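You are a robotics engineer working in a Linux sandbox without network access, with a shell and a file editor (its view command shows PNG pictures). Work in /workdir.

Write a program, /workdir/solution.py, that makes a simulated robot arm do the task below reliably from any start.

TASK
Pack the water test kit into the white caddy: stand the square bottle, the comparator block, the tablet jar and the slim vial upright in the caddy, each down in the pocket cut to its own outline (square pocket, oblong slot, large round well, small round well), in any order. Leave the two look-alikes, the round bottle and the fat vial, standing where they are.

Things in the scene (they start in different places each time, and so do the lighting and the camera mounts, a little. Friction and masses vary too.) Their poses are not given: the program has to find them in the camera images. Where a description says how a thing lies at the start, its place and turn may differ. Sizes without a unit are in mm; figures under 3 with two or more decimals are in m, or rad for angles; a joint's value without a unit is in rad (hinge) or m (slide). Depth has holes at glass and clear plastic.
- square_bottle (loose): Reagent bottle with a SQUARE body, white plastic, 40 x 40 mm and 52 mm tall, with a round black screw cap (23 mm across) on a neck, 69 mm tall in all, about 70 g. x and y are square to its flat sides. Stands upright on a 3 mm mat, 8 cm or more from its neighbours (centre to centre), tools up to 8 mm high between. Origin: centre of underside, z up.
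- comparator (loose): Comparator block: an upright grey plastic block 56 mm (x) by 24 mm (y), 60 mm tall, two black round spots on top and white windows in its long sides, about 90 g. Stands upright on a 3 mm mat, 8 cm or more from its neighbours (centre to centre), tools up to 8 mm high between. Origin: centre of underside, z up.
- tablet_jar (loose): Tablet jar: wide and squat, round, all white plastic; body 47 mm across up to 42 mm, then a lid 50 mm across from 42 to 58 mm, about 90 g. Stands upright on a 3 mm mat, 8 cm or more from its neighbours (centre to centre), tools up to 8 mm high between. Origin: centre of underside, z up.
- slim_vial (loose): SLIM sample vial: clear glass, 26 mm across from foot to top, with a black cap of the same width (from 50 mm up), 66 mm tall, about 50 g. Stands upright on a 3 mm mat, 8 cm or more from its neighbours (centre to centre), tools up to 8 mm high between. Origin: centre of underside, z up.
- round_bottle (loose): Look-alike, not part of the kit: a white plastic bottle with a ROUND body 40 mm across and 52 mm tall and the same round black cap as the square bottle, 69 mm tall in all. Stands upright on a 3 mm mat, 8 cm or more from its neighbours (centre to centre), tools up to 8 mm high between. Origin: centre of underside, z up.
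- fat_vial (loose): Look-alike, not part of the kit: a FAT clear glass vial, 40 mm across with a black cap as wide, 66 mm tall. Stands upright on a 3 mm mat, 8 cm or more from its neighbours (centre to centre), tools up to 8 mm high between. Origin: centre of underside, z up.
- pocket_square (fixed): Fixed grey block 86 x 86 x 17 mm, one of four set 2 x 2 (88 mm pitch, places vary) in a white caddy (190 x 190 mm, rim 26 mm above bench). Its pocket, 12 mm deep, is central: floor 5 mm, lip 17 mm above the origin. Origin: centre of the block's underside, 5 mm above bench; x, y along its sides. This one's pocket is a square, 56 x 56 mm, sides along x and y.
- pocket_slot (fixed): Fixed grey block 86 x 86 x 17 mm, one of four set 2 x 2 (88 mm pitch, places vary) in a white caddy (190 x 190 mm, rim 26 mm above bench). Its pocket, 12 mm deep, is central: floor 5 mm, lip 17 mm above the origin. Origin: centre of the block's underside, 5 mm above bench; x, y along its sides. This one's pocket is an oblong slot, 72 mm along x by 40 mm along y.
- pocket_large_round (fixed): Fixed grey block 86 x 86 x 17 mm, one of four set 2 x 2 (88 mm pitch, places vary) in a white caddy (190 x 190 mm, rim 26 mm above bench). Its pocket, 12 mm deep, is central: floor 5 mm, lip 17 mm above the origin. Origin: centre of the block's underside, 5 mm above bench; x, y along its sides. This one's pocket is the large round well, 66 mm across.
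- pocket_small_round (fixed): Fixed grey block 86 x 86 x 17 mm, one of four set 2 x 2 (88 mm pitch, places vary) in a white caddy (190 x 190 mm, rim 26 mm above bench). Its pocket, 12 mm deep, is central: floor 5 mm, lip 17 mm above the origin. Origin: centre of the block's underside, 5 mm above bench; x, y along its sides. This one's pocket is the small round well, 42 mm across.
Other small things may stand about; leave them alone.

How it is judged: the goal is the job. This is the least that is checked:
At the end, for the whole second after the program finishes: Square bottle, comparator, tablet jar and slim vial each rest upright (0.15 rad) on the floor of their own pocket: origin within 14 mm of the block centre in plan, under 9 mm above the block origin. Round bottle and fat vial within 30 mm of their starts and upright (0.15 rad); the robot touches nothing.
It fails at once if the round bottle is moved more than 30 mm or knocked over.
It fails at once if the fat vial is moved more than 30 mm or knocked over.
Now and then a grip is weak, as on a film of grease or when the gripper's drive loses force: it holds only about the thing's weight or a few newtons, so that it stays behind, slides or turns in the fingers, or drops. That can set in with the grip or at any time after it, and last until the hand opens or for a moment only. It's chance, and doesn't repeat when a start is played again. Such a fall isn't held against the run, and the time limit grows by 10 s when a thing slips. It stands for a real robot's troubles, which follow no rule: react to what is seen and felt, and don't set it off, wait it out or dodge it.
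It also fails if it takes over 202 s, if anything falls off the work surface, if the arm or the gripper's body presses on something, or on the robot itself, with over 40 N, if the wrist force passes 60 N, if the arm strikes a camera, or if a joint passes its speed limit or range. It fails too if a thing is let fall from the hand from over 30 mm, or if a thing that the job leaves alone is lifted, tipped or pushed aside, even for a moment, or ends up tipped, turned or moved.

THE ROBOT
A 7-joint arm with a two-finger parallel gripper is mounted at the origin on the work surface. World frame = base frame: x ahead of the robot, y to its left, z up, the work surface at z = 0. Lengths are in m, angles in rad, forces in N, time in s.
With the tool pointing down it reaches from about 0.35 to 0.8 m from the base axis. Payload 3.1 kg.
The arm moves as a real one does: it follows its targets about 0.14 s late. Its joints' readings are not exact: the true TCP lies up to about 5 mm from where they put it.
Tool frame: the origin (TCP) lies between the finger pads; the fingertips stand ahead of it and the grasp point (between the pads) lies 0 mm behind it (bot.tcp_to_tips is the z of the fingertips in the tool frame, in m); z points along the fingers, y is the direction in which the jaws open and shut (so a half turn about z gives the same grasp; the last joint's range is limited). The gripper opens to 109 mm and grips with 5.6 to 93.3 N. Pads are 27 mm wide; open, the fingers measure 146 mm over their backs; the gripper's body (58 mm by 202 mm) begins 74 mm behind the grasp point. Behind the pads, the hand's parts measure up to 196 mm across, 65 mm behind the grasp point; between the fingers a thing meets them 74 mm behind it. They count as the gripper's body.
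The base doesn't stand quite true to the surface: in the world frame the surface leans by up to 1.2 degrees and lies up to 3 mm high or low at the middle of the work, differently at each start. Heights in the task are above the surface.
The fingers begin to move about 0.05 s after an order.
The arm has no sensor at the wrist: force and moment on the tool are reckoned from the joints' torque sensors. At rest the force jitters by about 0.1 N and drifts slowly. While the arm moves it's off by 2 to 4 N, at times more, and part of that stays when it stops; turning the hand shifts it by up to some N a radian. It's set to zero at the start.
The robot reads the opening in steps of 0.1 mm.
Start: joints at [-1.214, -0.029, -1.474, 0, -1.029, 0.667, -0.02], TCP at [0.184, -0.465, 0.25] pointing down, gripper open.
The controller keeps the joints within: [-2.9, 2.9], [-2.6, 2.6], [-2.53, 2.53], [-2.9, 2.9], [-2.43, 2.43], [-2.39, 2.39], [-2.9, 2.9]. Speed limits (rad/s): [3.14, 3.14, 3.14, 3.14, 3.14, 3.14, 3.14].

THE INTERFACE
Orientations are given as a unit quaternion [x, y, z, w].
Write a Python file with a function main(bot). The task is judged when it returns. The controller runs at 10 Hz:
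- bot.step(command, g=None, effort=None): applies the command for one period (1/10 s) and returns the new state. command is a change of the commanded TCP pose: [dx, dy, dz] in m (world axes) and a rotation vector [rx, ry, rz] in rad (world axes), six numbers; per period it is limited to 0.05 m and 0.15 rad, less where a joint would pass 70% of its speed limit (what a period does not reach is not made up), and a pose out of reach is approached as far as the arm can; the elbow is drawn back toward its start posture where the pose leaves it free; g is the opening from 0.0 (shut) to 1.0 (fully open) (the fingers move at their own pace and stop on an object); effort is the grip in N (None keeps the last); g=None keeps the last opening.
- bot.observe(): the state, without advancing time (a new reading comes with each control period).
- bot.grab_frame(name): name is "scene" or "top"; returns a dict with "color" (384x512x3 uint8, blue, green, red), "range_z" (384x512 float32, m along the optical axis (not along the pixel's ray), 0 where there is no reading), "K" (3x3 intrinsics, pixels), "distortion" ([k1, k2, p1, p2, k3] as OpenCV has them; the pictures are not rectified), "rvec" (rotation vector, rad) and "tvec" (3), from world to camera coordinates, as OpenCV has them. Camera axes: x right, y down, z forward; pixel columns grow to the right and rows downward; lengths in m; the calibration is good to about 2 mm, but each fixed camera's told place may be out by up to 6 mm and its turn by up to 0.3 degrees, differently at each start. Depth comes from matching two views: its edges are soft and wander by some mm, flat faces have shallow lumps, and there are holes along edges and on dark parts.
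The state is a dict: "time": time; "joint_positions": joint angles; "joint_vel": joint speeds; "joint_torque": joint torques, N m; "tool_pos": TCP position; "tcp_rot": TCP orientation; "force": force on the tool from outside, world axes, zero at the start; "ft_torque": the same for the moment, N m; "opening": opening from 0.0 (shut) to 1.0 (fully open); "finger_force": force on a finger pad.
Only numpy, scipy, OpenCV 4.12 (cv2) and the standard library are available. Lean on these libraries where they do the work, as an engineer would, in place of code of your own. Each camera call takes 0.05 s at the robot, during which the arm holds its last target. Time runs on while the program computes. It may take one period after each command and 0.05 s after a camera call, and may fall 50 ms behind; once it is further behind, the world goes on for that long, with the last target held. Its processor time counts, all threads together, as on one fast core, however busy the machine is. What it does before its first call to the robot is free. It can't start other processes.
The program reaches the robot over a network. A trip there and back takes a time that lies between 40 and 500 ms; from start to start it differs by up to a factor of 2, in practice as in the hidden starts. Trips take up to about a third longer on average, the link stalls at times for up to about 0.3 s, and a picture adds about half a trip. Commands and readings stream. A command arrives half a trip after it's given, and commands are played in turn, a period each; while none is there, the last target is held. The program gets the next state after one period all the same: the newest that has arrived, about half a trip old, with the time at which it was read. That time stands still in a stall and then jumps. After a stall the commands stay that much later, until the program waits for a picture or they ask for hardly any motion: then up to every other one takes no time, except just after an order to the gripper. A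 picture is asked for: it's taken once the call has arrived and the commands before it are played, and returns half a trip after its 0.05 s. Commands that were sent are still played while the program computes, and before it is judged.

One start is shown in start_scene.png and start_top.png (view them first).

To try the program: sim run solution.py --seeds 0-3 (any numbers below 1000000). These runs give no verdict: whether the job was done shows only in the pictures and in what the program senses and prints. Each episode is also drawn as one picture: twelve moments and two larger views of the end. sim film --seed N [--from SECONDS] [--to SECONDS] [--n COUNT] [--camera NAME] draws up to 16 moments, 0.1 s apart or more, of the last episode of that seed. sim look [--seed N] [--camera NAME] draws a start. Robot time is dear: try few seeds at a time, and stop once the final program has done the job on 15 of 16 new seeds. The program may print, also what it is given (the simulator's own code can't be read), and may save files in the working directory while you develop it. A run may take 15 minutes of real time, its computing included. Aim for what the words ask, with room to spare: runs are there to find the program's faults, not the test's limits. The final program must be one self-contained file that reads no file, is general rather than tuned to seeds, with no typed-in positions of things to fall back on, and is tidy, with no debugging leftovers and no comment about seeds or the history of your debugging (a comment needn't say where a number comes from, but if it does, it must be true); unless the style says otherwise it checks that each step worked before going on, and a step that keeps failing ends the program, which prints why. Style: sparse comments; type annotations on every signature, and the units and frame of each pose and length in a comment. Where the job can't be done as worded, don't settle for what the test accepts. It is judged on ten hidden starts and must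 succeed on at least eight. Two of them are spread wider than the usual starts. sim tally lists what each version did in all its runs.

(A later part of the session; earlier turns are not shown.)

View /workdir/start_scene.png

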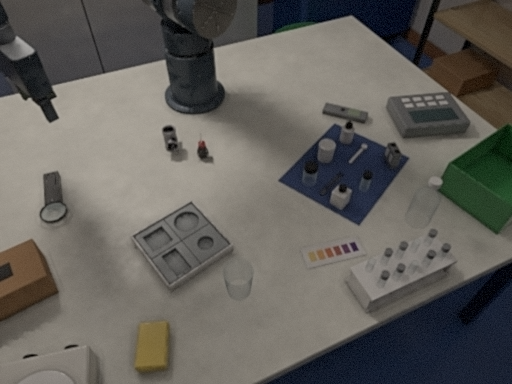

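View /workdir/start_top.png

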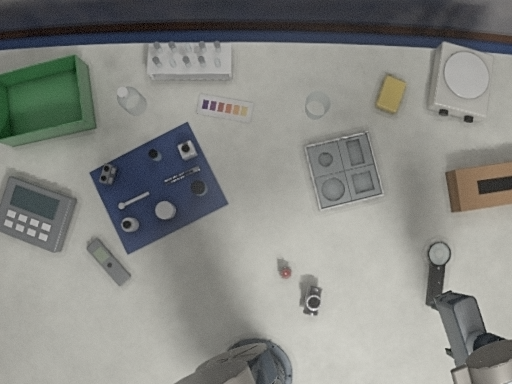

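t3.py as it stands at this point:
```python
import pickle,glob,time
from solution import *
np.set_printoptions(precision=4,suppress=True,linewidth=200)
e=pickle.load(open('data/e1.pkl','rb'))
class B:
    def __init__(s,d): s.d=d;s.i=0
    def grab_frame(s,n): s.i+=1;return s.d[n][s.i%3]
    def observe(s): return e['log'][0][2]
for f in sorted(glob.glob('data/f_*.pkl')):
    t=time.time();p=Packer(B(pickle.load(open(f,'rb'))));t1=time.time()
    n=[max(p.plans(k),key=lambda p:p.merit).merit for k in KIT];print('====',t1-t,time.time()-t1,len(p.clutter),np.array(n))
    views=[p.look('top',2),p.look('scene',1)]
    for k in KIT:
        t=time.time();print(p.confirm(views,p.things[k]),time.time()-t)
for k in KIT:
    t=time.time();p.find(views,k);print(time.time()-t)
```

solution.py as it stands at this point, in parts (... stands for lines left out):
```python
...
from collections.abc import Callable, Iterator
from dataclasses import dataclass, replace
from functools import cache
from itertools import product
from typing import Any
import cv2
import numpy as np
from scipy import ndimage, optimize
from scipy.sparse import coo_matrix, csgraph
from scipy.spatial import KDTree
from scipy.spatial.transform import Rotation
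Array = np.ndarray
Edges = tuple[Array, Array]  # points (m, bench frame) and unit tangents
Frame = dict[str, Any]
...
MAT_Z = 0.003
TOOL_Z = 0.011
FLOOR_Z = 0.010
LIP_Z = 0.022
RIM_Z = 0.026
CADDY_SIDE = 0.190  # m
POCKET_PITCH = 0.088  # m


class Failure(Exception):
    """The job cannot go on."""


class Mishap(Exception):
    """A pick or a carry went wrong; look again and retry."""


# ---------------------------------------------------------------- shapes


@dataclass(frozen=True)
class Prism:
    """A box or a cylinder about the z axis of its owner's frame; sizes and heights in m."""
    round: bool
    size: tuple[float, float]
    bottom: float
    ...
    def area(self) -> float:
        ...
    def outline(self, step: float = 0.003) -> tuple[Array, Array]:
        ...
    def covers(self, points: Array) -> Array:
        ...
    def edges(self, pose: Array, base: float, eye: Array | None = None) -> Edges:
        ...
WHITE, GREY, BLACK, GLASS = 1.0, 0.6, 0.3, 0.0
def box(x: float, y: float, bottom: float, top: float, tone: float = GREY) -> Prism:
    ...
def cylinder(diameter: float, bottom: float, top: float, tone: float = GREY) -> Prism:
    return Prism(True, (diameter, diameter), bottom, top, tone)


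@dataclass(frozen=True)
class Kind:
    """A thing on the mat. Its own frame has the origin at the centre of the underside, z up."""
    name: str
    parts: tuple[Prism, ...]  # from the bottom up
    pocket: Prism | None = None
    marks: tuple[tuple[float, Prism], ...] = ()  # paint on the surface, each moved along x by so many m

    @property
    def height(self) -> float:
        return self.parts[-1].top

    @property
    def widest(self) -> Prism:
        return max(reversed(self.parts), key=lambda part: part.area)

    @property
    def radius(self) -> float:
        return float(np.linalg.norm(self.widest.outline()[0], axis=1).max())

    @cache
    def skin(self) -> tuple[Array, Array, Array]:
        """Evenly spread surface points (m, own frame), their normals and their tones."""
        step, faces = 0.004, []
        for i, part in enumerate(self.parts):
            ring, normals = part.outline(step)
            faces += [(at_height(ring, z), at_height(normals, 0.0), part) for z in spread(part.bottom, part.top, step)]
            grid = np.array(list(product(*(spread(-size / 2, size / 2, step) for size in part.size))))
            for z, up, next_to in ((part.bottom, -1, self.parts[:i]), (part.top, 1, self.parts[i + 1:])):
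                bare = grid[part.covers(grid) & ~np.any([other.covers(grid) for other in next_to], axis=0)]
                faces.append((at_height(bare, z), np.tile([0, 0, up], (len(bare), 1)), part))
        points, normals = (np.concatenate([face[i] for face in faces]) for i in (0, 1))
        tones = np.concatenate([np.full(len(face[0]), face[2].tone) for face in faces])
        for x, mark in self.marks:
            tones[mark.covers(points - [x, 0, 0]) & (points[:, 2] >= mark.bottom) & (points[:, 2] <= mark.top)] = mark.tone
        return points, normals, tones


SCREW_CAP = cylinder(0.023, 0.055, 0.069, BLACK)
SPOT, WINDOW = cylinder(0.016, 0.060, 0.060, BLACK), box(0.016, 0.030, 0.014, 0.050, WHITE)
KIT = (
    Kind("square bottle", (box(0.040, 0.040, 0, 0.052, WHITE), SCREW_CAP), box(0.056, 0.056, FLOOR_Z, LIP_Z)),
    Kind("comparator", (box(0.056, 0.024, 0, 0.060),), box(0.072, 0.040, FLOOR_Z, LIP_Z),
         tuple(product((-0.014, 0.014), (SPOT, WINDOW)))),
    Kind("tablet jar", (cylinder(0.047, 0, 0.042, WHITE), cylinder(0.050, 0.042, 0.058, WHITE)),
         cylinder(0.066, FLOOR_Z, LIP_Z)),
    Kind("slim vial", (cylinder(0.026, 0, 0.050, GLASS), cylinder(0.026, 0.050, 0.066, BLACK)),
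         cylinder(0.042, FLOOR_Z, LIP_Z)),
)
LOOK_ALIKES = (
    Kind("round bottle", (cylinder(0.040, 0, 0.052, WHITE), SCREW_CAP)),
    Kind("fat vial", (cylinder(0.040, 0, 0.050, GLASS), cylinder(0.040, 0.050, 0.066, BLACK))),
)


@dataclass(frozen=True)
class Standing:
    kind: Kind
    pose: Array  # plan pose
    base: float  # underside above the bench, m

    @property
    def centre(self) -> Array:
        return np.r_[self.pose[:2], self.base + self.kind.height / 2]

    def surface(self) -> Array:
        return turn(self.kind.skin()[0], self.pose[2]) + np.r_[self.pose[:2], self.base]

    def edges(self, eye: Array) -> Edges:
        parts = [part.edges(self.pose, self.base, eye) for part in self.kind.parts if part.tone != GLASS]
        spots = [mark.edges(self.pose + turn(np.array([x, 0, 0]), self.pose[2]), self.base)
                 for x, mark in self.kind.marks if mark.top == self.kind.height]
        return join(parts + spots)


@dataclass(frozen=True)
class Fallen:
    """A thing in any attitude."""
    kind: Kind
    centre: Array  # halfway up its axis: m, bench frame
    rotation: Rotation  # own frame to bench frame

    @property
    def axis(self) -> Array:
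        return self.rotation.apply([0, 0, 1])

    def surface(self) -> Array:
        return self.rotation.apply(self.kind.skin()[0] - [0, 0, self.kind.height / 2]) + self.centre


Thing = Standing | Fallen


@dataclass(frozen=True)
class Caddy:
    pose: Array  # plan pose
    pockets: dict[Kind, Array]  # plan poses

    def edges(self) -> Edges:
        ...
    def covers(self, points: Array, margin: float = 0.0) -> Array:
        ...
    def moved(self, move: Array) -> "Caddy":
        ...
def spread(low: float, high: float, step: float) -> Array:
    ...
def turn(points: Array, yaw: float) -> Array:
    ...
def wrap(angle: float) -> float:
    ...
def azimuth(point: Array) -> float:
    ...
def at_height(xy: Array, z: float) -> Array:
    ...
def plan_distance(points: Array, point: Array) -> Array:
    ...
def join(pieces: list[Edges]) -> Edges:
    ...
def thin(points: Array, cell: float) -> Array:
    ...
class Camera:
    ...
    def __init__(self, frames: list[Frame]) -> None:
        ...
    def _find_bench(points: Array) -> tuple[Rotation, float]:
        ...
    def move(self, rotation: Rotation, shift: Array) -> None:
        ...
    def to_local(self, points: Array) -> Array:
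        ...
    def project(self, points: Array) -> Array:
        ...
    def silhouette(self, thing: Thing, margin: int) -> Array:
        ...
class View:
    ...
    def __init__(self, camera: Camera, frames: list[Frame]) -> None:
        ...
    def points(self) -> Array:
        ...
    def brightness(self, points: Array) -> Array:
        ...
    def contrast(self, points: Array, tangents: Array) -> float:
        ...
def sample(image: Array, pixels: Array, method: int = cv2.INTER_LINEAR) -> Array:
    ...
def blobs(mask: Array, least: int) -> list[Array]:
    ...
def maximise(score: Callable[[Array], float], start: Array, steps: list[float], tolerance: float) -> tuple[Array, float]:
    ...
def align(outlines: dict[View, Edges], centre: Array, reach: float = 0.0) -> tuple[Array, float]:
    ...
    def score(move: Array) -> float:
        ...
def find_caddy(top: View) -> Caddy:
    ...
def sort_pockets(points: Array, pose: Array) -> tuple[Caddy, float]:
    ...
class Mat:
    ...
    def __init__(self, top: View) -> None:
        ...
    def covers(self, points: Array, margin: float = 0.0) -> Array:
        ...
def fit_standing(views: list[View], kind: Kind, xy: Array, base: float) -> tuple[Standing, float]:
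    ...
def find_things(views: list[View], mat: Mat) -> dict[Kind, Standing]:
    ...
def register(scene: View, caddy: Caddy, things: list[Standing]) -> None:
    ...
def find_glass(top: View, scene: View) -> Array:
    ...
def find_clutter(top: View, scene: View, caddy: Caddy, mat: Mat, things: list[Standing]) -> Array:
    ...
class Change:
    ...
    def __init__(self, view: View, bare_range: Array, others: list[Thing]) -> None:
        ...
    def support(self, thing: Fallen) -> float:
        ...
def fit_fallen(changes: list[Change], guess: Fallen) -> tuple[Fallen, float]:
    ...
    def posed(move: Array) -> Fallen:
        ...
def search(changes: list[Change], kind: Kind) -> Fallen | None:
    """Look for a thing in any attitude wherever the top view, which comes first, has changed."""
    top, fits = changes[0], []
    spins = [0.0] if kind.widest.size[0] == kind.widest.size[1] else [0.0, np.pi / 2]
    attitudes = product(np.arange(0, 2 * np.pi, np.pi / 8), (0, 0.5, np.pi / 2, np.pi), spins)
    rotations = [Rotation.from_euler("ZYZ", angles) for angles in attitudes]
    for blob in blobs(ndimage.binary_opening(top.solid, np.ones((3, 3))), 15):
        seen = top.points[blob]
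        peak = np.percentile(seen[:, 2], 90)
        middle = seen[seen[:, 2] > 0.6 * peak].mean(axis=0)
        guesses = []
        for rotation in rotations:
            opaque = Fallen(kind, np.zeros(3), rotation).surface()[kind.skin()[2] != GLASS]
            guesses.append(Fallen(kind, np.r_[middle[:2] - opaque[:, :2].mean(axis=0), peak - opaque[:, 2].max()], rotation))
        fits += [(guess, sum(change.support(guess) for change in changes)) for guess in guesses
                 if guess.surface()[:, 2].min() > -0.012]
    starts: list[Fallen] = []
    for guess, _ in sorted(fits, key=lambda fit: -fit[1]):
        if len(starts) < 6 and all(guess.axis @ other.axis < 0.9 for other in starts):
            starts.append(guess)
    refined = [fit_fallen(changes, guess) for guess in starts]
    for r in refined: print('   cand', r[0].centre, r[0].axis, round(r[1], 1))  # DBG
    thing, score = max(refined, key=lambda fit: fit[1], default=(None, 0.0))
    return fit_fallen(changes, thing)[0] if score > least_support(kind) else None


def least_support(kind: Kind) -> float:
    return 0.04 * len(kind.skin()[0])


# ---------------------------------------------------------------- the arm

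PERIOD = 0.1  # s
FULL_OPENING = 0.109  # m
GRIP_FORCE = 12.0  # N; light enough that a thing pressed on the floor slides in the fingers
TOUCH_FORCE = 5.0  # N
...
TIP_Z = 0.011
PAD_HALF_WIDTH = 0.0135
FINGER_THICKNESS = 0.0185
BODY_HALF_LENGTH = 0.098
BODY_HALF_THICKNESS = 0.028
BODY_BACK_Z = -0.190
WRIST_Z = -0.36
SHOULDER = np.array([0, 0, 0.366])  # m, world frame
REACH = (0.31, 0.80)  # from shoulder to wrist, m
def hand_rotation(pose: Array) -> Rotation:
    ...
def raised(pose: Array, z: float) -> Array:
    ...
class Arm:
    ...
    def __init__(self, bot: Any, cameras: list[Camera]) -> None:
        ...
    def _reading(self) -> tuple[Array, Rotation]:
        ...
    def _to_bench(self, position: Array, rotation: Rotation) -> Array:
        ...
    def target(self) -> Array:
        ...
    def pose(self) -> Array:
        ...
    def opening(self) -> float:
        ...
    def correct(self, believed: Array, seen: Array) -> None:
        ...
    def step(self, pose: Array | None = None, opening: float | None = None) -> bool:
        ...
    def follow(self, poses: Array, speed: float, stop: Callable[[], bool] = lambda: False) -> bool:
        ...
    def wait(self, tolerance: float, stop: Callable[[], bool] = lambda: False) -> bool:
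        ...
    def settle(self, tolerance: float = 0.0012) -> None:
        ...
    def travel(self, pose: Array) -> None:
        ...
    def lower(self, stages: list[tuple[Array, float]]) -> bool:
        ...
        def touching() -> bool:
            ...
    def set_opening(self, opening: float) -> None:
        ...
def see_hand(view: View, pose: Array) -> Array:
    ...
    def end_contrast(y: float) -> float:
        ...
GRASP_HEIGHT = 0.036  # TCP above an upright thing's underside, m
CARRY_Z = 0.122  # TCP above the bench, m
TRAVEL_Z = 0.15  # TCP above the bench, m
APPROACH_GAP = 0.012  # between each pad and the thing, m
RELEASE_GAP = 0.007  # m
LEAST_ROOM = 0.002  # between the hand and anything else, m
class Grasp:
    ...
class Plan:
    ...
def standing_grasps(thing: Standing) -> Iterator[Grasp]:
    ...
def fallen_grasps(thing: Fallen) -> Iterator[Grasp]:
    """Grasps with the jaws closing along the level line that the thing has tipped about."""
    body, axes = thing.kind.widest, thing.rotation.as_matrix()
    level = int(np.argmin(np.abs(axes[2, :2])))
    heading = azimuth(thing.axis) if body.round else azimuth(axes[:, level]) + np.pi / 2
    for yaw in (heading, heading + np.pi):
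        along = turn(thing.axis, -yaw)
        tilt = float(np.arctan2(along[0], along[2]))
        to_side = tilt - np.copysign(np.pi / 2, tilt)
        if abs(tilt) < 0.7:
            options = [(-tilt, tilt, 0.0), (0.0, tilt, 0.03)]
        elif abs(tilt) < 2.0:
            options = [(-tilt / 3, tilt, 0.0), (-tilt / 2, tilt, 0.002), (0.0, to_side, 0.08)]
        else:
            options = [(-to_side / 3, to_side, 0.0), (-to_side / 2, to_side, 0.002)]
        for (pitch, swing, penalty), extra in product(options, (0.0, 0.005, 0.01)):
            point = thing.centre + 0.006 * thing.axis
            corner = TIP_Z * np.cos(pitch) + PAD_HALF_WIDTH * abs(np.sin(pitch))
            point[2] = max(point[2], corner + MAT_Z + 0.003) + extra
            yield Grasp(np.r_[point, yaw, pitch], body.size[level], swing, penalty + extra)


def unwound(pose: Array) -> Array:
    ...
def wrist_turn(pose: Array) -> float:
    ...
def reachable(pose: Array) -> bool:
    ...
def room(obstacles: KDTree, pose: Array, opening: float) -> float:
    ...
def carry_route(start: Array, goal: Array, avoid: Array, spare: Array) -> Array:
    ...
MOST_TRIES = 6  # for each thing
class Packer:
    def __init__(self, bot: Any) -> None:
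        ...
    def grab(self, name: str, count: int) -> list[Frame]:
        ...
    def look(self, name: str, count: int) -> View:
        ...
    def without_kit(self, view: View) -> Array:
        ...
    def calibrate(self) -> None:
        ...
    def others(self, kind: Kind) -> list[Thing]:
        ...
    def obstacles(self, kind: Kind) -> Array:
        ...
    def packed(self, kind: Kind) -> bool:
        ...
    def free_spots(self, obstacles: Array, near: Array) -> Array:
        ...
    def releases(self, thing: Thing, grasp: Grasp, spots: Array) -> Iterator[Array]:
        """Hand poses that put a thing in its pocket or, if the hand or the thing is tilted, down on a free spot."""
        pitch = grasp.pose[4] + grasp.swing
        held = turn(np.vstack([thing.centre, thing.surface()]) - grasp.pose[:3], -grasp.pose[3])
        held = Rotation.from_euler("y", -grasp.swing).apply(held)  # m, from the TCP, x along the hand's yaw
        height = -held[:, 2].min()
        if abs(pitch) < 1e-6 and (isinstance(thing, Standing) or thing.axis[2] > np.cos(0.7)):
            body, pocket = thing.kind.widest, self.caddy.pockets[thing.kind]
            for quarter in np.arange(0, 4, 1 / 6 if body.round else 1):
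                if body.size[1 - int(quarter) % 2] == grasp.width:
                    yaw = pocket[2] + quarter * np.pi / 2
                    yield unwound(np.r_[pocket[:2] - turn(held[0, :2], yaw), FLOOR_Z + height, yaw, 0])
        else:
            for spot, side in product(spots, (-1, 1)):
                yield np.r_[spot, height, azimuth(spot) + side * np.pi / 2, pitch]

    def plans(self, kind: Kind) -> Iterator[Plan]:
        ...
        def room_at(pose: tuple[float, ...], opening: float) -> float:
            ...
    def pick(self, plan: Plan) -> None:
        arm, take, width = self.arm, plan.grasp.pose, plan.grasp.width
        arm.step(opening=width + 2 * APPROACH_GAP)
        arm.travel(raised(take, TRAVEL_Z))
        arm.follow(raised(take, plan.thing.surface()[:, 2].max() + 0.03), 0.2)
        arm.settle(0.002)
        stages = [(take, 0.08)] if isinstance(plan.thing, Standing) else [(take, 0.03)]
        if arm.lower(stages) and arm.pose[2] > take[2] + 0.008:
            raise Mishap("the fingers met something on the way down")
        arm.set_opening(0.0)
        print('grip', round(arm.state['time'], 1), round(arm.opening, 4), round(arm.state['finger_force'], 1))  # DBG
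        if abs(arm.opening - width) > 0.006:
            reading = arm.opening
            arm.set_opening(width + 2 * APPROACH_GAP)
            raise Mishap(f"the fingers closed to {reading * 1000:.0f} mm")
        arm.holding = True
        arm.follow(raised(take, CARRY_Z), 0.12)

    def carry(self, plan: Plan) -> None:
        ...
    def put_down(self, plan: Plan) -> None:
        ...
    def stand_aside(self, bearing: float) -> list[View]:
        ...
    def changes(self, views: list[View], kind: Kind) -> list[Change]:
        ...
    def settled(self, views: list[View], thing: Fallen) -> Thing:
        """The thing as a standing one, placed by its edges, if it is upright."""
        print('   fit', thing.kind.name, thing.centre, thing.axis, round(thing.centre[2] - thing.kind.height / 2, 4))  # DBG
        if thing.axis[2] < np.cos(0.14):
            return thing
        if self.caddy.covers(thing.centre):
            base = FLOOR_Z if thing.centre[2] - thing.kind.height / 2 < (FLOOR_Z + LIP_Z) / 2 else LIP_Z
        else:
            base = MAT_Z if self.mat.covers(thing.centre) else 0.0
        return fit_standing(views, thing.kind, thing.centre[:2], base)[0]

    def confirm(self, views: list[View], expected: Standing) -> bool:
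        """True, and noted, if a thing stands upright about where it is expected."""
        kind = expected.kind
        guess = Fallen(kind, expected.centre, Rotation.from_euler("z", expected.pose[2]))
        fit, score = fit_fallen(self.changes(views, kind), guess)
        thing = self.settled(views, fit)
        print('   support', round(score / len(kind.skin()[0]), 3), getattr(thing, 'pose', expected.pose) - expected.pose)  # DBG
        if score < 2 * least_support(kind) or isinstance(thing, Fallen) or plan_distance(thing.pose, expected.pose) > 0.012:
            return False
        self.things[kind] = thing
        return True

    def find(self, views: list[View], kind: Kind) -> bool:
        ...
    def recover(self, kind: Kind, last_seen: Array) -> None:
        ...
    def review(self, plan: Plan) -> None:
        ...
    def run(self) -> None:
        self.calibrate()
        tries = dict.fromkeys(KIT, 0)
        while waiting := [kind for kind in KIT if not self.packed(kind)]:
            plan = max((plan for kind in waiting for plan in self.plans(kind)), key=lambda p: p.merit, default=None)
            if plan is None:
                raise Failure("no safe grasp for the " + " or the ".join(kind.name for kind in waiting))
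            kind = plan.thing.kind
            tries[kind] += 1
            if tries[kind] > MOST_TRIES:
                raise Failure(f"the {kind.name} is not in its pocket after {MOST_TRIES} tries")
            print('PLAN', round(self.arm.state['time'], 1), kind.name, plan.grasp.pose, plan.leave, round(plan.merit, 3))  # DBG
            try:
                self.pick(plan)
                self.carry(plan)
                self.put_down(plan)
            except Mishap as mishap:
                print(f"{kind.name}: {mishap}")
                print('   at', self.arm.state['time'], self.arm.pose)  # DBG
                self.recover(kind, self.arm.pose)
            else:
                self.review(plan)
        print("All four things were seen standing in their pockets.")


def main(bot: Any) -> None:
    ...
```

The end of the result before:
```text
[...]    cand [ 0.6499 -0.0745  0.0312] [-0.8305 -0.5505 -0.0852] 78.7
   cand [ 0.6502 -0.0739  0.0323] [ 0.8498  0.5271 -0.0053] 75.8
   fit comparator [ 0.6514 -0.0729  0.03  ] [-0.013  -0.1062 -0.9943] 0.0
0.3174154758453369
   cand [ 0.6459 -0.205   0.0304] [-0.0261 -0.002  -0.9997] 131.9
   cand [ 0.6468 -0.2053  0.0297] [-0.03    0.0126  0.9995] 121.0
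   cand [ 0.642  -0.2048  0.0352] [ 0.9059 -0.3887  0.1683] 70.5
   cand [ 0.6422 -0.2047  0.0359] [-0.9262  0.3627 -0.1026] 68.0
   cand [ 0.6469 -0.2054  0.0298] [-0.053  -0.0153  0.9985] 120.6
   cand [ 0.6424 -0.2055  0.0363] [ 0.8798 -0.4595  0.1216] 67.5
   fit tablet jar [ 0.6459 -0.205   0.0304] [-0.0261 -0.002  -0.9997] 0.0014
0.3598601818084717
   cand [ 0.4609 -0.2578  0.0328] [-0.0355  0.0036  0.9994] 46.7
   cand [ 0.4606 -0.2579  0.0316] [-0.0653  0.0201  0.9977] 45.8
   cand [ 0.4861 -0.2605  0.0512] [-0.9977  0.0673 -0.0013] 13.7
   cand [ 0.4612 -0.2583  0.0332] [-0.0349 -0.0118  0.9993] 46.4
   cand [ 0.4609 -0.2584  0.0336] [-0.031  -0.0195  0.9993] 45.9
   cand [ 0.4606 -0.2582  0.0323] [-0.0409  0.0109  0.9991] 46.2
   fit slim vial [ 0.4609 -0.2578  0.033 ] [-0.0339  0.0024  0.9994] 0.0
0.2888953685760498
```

```bash
cd /workdir; python3 - <<'E'
s=open('solution.py').read()
def R(a,b):
    global s
    assert s.count(a)==1,a
    s=s.replace(a,b)
R("(0, 0.5, np.pi / 2, np.pi), spins","(0, 0.5, np.pi / 2), spins")
R("return 0.04 * len","return 0.015 * len")
R("score < 2 * least_support(kind)","score < least_support(kind)")
R("np.cos(0.14)","np.cos(0.17)")
R("< (FLOOR_Z + LIP_Z) / 2 else","< FLOOR_Z + 0.004 else")
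R("point = thing.centre + 0.006 * thing.axis","point = thing.centre + (0.039 - thing.kind.height / 2) * thing.axis * (1 if abs(tilt) < 2.0 else -1)")
R('''        return turn(self.kind.skin()[0], self.pose[2]) + np.r_[self.pose[:2], self.base]
''','''        return self.freed().surface()

    def freed(self) -> "Fallen":
        return Fallen(self.kind, self.centre, Rotation.from_euler("z", self.pose[2]))
''')
R('''

Thing = Standing''','''
    def reversed(self) -> "Fallen":
        return replace(self, rotation=self.rotation * Rotation.from_euler("x", np.pi))


Thing = Standing''')
R('''        guess = Fallen(kind, expected.centre, Rotation.from_euler("z", expected.pose[2]))
        fit, score = fit_fallen(self.changes(views, kind), guess)''','''        fit, score = fit_fallen(self.changes(views, kind), expected.freed())''')
R('''        return fit_standing(views, thing.kind, thing.centre[:2], base)[0]
''','''        standing = fit_standing(views, thing.kind, thing.centre[:2], base)[0]
        return standing if shows_spots(views[0], standing) else standing.freed().reversed()
''')
R('''def least_support''','''def shows_spots(top: View, thing: Standing) -> bool:
    """False if a thing's top lacks the spots it should have."""
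    places = [[0, 0]] + [[x, 0] for x, mark in thing.kind.marks if mark == SPOT]
    greys = top.brightness(at_height(turn(np.array(places), thing.pose[2]) + thing.pose[:2], thing.base + thing.kind.height))
    return len(greys) == 1 or greys[1:].min() < 0.8 * greys[0]


def least_support''')
R('''class Mishap(Exception):
    """A pick or a carry went wrong; look again and retry."""
''','''class Mishap(Exception):
    """A pick or a carry went wrong; look again and retry."""


class WrongEnd(Exception):
    """The fingers found the narrow end of a thing where its lid should be."""
''')
R('''        if abs(arm.opening - width) > 0.006:
            reading = arm.opening
            arm.set_opening(width + 2 * APPROACH_GAP)
            raise Mishap(f"the fingers closed to {reading * 1000:.0f} mm")
''','''        felt, kind = arm.opening, plan.thing.kind
        foot = kind.parts[0].size[0]
        wrong_end = kind.widest != kind.parts[0] and foot - 0.002 < felt < foot and abs(plan.grasp.swing) < 2 and take[2] > 0
        if wrong_end or abs(felt - width) > 0.006:
            arm.set_opening(width + 2 * APPROACH_GAP)
            raise WrongEnd if wrong_end else Mishap(f"the fingers closed to {felt * 1000:.0f} mm")
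'''.replace(" and abs(plan.grasp.swing) < 2 and take[2] > 0"," and plan.thing.axis[2] > -0.5"))
R('''    def surface(self) -> Array:
        return self.freed''','''    @property
    def axis(self) -> Array:
        return np.array([0.0, 0.0, 1.0])

    def reversed(self) -> "Fallen":
        return self.freed().reversed()

    def surface(self) -> Array:
        return self.freed''')
R("standing.freed().reversed()\n\n","standing.reversed()\n\n")
R("(isinstance(thing, Standing) or thing.axis[2] > np.cos(0.7))","thing.axis[2] > np.cos(0.7)")
R('''            except Mishap as mishap:''','''            except WrongEnd:
                self.things[kind] = plan.thing.reversed()
            except Mishap as mishap:''')
open('solution.py','w').write(s)
E
OMP_NUM_THREADS=1 python3 t3.py | grep -c True; cat solution.py rec.py > dev.py; sim run dev.py --seeds 0-3
```

```text
24
seed 0: ran (129.28 s, 7.03 s of it while the program computed)
  peaks (forces smoothed over 0.04 s; joint_speed as a share of its limit): {'wrist_N': 24.42, 'joint_speed': 0.55}
  printed:
    log 423580586
    hand [-0.0079  0.0012  0.0059]
    hand [-0.0062  0.0062  0.0014]
    PLAN 12.8 slim vial [0.6025 0.0407 0.039  0.5209 0.    ] [0.4514 0.3604 0.046  0.4879 0.    ] 0.085
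    grip 18.3 0.0256 12.0
    PLAN 19.0 tablet jar [ 0.6624 -0.0635  0.039   0.0482  0.    ] [ 0.3656  0.3407  0.046  -0.0357  0.    ] 0.085
    grip 25.1 0.0495 12.0
    touch 33.8 True 0.0024 0.0495
       fit tablet jar [0.3662 0.343  0.0358] [-0.0017 -0.0185  0.9998] 0.0068
       support 0.113 [ 0.001   0.0039 -0.1977]
    PLAN 37.1 square bottle [ 0.6845 -0.181   0.039   0.4907  0.    ] [0.3854 0.2549 0.046  0.2261 0.    ] 0.084
    grip 44.0 0.0398 12.0
    touch 53.2 True 0.0005 0.0398
       fit square bottle [0.3866 0.2567 0.0409] [-0.0093  0.03    0.9995] 0.0064
       support 0.092 [0.0018 0.0015 1.565 ]
    PLAN 56.4 slim vial [ 0.6025  0.0407  0.042  -1.3117 -0.5236] [ 0.5898  0.135   0.013  -1.3458  1.0472] 0.083
    grip 65.3 0.0256 12.0
    touch 74.2 True -0.0005 0.0256
       cand [0.5923 0.1279 0.0114] [-0.2173  0.969  -0.1175] 115.8
       cand [0.5924 0.1282 0.0112] [-0.2213  0.9693 -0.1076] 115.4
       cand [ 0.278  -0.1852  0.0752] [-0.8887 -0.4548  0.0591] 10.2
       cand [ 0.2602 -0.1854  0.0537] [-0.3575 -0.2831  0.89  ] 4.3
       cand [ 0.256  -0.1873  0.0544] [0.1496 0.1613 0.9755] 5.4
       cand [ 0.2368 -0.2148  0.08  ] [ 0.7295  0.6415 -0.2375] 4.5
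       fit slim vial [0.5924 0.1278 0.0114] [-0.2144  0.9693 -0.1205] -0.0216
    PLAN 78.7 slim vial [ 0.5911  0.1336  0.0225  1.7885 -0.5639] [0.5898 0.135  0.0376 1.7958 1.1277] 0.083
    grip 89.9 0.0248 12.0
    PLAN 90.5 slim vial [ 0.5937  0.122   0.022  -1.3531 -0.4833] [ 0.5898  0.135   0.0402 -1.3458  0.9667] 0.083
    grip 102.0 0.0252 12.0
    PLAN 102.7 slim vial [ 0.5911  0.1336  0.0225  1.7885 -0.5639] [0.5898 0.135  0.0376 1.7958 1.1277] 0.083
    grip 114.5 0.0255 1.9
    PLAN 115.1 slim vial [ 0.5937  0.122   0.022  -1.3531 -0.4833] [ 0.5898  0.135   0.0402 -1.3458  0.9667] 0.083
    grip 126.3 0.0252 11.9
    Stopped: the slim vial is not in its pocket after 6 tries
seed 1: ran (138.73 s, 6.19 s of it while the program computed)
  peaks (forces smoothed over 0.04 s; joint_speed as a share of its limit): {'wrist_N': 24.55, 'joint_speed': 0.55}
  printed:
    log 423679037
    hand [0.0031 0.0053 0.0084]
    hand [0.0081 0.0053 0.005 ]
    PLAN 12.5 square bottle [0.3757 0.2852 0.039  0.649  0.    ] [ 0.5535 -0.2128  0.046  -0.0894  0.    ] 0.084
    grip 18.1 0.0398 12.0
    touch 27.7 True -0.0007 0.0398
       fit square bottle [ 0.553  -0.2122  0.0398] [-0.0086 -0.0203  0.9998] 0.0053
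       support 0.051 [-0.001   0.0013  0.0021]
    PLAN 31.1 tablet jar [ 0.5128  0.2866  0.039  -1.0837  0.    ] [ 0.6411 -0.2206  0.046  -0.8748  0.    ] 0.083
    grip 38.0 0.0493 12.0
    touch 47.1 True -0.0007 0.0493
       fit tablet jar [ 0.6403 -0.2205  0.0375] [-0.0013 -0.0233  0.9997] 0.0085
       support 0.161 [-0.0004  0.0006 -1.477 ]
    PLAN 50.7 comparator [ 0.5095  0.2005  0.039  -1.0903  0.    ] [ 0.5456 -0.3004  0.046  -0.0894  0.    ] 0.08
    grip 57.6 0.0239 12.0
    touch 66.7 False -0.0054 0.0239
       fit comparator [ 0.5438 -0.3004  0.038 ] [-0.0459  0.0434  0.998 ] 0.008
       support 0.077 [-0.0022  0.0008  0.005 ]
    PLAN 70.2 slim vial [ 0.3447  0.4066  0.046  -0.7083  0.    ] [ 0.6333 -0.3083  0.053  -0.613   0.    ] 0.077
    grip 76.4 0.0256 12.0
    PLAN 77.0 slim vial [0.3447 0.4066 0.042  1.6479 0.5236] [ 0.6302  0.2123  0.013   1.8958 -1.0472] 0.083
    grip 86.6 0.0258 2.6
    touch 95.2 True 0.0008 0.0256
       cand [0.6341 0.2048 0.0108] [-0.3672  0.9295 -0.0351] 107.4
       cand [0.6342 0.205  0.0094] [-0.3908  0.9192  0.0492] 103.1
       cand [0.6337 0.2049 0.0107] [-0.3442  0.938  -0.042 ] 107.5
       cand [ 0.8382 -0.6972 -0.0419] [0.3637 0.2991 0.8822] -9.8
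       cand [ 0.0286 -0.0278  0.0334] [ 0.6618 -0.6145 -0.4294] -11.6
       cand [ 0.0371 -0.0248  0.0519] [ 0.5414 -0.2122  0.8136] -11.8
       fit slim vial [0.6337 0.2049 0.0108] [-0.3451  0.9377 -0.0396] -0.0222
    PLAN 99.6 slim vial [ 0.6317  0.2105  0.0234 -1.2181  0.8052] [ 0.6188  0.2436  0.0385 -1.1958 -0.8052] 0.081
    grip 109.9 0.0252 12.0
    PLAN 110.5 slim vial [ 0.6358  0.1993  0.0222 -1.2181 -0.5104] [ 0.6188  0.2436  0.0394 -1.1958  1.0208] 0.083
    grip 118.5 0.0255 11.9
    PLAN 119.1 slim vial [ 0.6317  0.2105  0.0234 -1.2181  0.8052] [ 0.6188  0.2436  0.0385 -1.1958 -0.8052] 0.081
    grip 127.1 0.0252 11.9
    PLAN 127.7 slim vial [ 0.6358  0.1993  0.0222 -1.2181 -0.5104] [ 0.6188  0.2436  0.0394 -1.1958  1.0208] 0.083
    grip 135.9 0.0256 11.8
    Stopped: the slim vial is not in its pocket after 6 tries
seed 2: ran (78.92 s, 2.17 s of it while the program computed)
  peaks (forces smoothed over 0.04 s; joint_speed as a share of its limit): {'wrist_N': 25.04, 'joint_speed': 0.41}
  printed:
    log 423592579
    hand [-0.0099  0.0012  0.0088]
    hand [-0.0065  0.0058  0.0069]
    PLAN 13.7 square bottle [ 0.6035 -0.0183  0.039  -0.9098  0.    ] [ 0.4583  0.3713  0.046  -0.4449  0.    ] 0.083
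    grip 19.0 0.0398 12.0
    touch 27.3 True -0.0003 0.0398
       fit square bottle [0.4608 0.3734 0.0415] [-0.0357  0.0232  0.9991] 0.007
       support 0.072 [0.0025 0.0008 1.5742]
    PLAN 30.6 tablet jar [ 0.5495 -0.1436  0.039   0.6985  0.    ] [0.4204 0.2919 0.046  0.6023 0.    ] 0.083
    grip 37.8 0.0493 12.0
    touch 46.3 True -0.0007 0.0493
       fit tablet jar [0.4227 0.2909 0.0356] [-0.0147  0.0772  0.9969] 0.0066
       support 0.177 [ 0.0023  0.0028 -1.0969]
    PLAN 49.6 slim vial [ 0.6772 -0.2422  0.039  -1.2334  0.    ] [ 0.4999  0.254   0.046  -0.1831  0.    ] 0.082
    grip 57.0 0.0256 12.0
    PLAN 57.7 comparator [ 0.7213 -0.0655  0.039  -1.2023  0.    ] [ 0.5377  0.3334  0.046  -0.4449  0.    ] 0.08
    grip 63.6 0.0241 11.8
    touch 72.0 True 0.0005 0.0239
       fit comparator [0.5423 0.3371 0.0388] [-0.0616 -0.0952  0.9935] 0.0088
       support 0.067 [ 0.0032  0.0026 -0.0132]
    Stopped: no safe grasp for the slim vial
seed 3: ran (163.04 s, 5.86 s of it while the program computed)
  peaks (forces smoothed over 0.04 s; joint_speed as a share of its limit): {'wrist_N': 25.62, 'joint_speed': 0.43}
  printed:
    log 423572343
    hand [-0.0032 -0.0063  0.0108]
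    hand [-0.0052 -0.0017  0.0097]
    PLAN 13.1 comparator [0.4653 0.2185 0.039  0.0158 0.    ] [ 0.5419 -0.2608  0.046  -0.3405  0.    ] 0.085
    grip 18.3 0.0239 12.0
    touch 28.0 True -0.0021 0.0239
       fit comparator [ 0.5406 -0.2619  0.0382] [-0.0126 -0.0495  0.9987] 0.0082
       support 0.121 [-0.0007 -0.0015 -0.0126]
    PLAN 31.5 tablet jar [ 0.421   0.3105  0.039  -0.1709  0.    ] [ 0.5712 -0.1779  0.046  -0.3405  0.    ] 0.084
    grip 38.2 0.0493 12.0
    touch 47.7 True -0.0023 0.0493
       fit tablet jar [ 0.5713 -0.1774  0.0367] [0.0076 0.0105 0.9999] 0.0077
       support 0.168 [ 0.0005 -0.0004 -1.1908]
    PLAN 51.1 slim vial [ 0.633   0.2814  0.039  -0.4458  0.    ] [ 0.4883 -0.1485  0.046  -0.3405  0.    ] 0.083
    grip 58.2 0.0256 12.0
    PLAN 58.9 square bottle [ 0.5848  0.357   0.039  -1.069   0.    ] [ 0.4589 -0.2314  0.046  -0.3405  0.    ] 0.083
    grip 64.9 0.0398 12.0
    touch 75.4 True -0.0032 0.0398
       fit square bottle [ 0.4603 -0.2325  0.0403] [-0.025  -0.0082  0.9997] 0.0058
       support 0.091 [ 0.0013 -0.0014  0.0059]
    PLAN 78.7 slim vial [0.633  0.2814 0.042  1.125  0.7854] [ 0.6348 -0.0159  0.013   1.5458 -0.7854] 0.081
    grip 87.8 0.0256 12.0
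    touch 97.0 True 0.0005 0.0256
       cand [ 0.6381 -0.0221  0.0122] [-0.073   0.9824 -0.172 ] 115.4
       cand [ 0.6382 -0.0221  0.0117] [-0.0752  0.9867 -0.1444] 115.3
       cand [ 0.6383 -0.0222  0.0126] [-0.088   0.9831 -0.1605] 115.6
       cand [-0.0271 -0.0528  0.0908] [ 0.896  -0.1698  0.4103] 0.0
       cand [-0.0284 -0.0388  0.0741] [-0.4617 -0.5378 -0.7054] 0.0
       cand [0.0002 0.4244 0.0401] [ 0.7435 -0.4499  0.4949] -6.3
       fit slim vial [ 0.6382 -0.0222  0.0125] [-0.0869  0.9844 -0.1533] -0.0205
    PLAN 101.1 slim vial [ 0.6376 -0.0163  0.0234 -1.4827  0.8623] [ 0.6348  0.0159  0.0372 -1.5458 -0.8623] 0.081
    grip 112.3 0.0258 11.4
    PLAN 113.0 slim vial [ 0.6387 -0.0281  0.0219 -1.4827 -0.4723] [ 0.6048 -0.0151  0.0403 -1.5958  0.9446] 0.08
    grip 121.8 0.0262 11.3
    touch 130.3 True 0.0009 0.0256
       cand [ 0.592  -0.0076  0.0013] [ 0.8471 -0.5167 -0.1241] 17.8
       cand [0.7021 0.5118 0.0131] [-0.0997 -0.4192  0.9024] -11.3
       cand [0.7007 0.5031 0.0228] [-0.0185 -0.4013  0.9158] -11.2
       cand [-0.0088 -0.0358  0.0375] [-0.5815 -0.5422 -0.6065] 0.0
       cand [0.6965 0.5047 0.0159] [-0.1415 -0.3575  0.9231] -10.9
       cand [-0.0484 -0.0493  0.0253] [-0.2278 -0.1892 -0.9551] 0.0
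       fit slim vial [ 0.5921 -0.0076  0.0014] [ 0.8471 -0.5173 -0.1221] -0.0316
    PLAN 136.3 slim vial [ 0.5971 -0.0107  0.0225 -0.5482 -0.5644] [ 0.5448 -0.0136  0.0363  1.5458  1.1288] 0.043
    grip 145.4 0.0252 12.0
    PLAN 146.1 slim vial [ 0.587  -0.0045  0.022  -0.5482  0.4828] [ 0.6048  0.0151  0.0414 -1.5458 -0.9656] 0.075
    grip 153.7 0.0004 0.0
    slim vial: the fingers closed to 0 mm
       at 154.6417 [ 0.587  -0.0046  0.022  -0.5482  0.4829]
       cand [ 0.5962 -0.0092  0.0023] [ 0.8331 -0.5146 -0.2028] 21.8
       cand [ 0.5    -0.6436 -0.0158] [0.0717 0.2187 0.9732] 0.0
       cand [ 0.5048 -0.6262 -0.0102] [-0.2996 -0.6616  0.6874] 0.0
       cand [ 0.509  -0.6236 -0.0194] [-0.1588 -0.2373  0.9584] 0.0
       cand [ 0.5304 -0.6692 -0.0028] [-0.8576 -0.3163 -0.4054] 0.0
       cand [0.2185 0.6133 0.0369] [ 0.635  -0.5952  0.4925] -9.7
       fit slim vial [ 0.5963 -0.0092  0.0023] [ 0.8336 -0.5146 -0.2008] -0.0307
    Stopped: the slim vial is not in its pocket after 6 tries
seed 0 drawn, picture: /workdir/pics/film_15_0.png
seed 1 drawn, picture: /workdir/pics/film_15_1.png
seed 2 drawn, picture: /workdir/pics/film_15_2.png
seed 3 drawn, picture: /workdir/pics/film_15_3.png
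4 run
```

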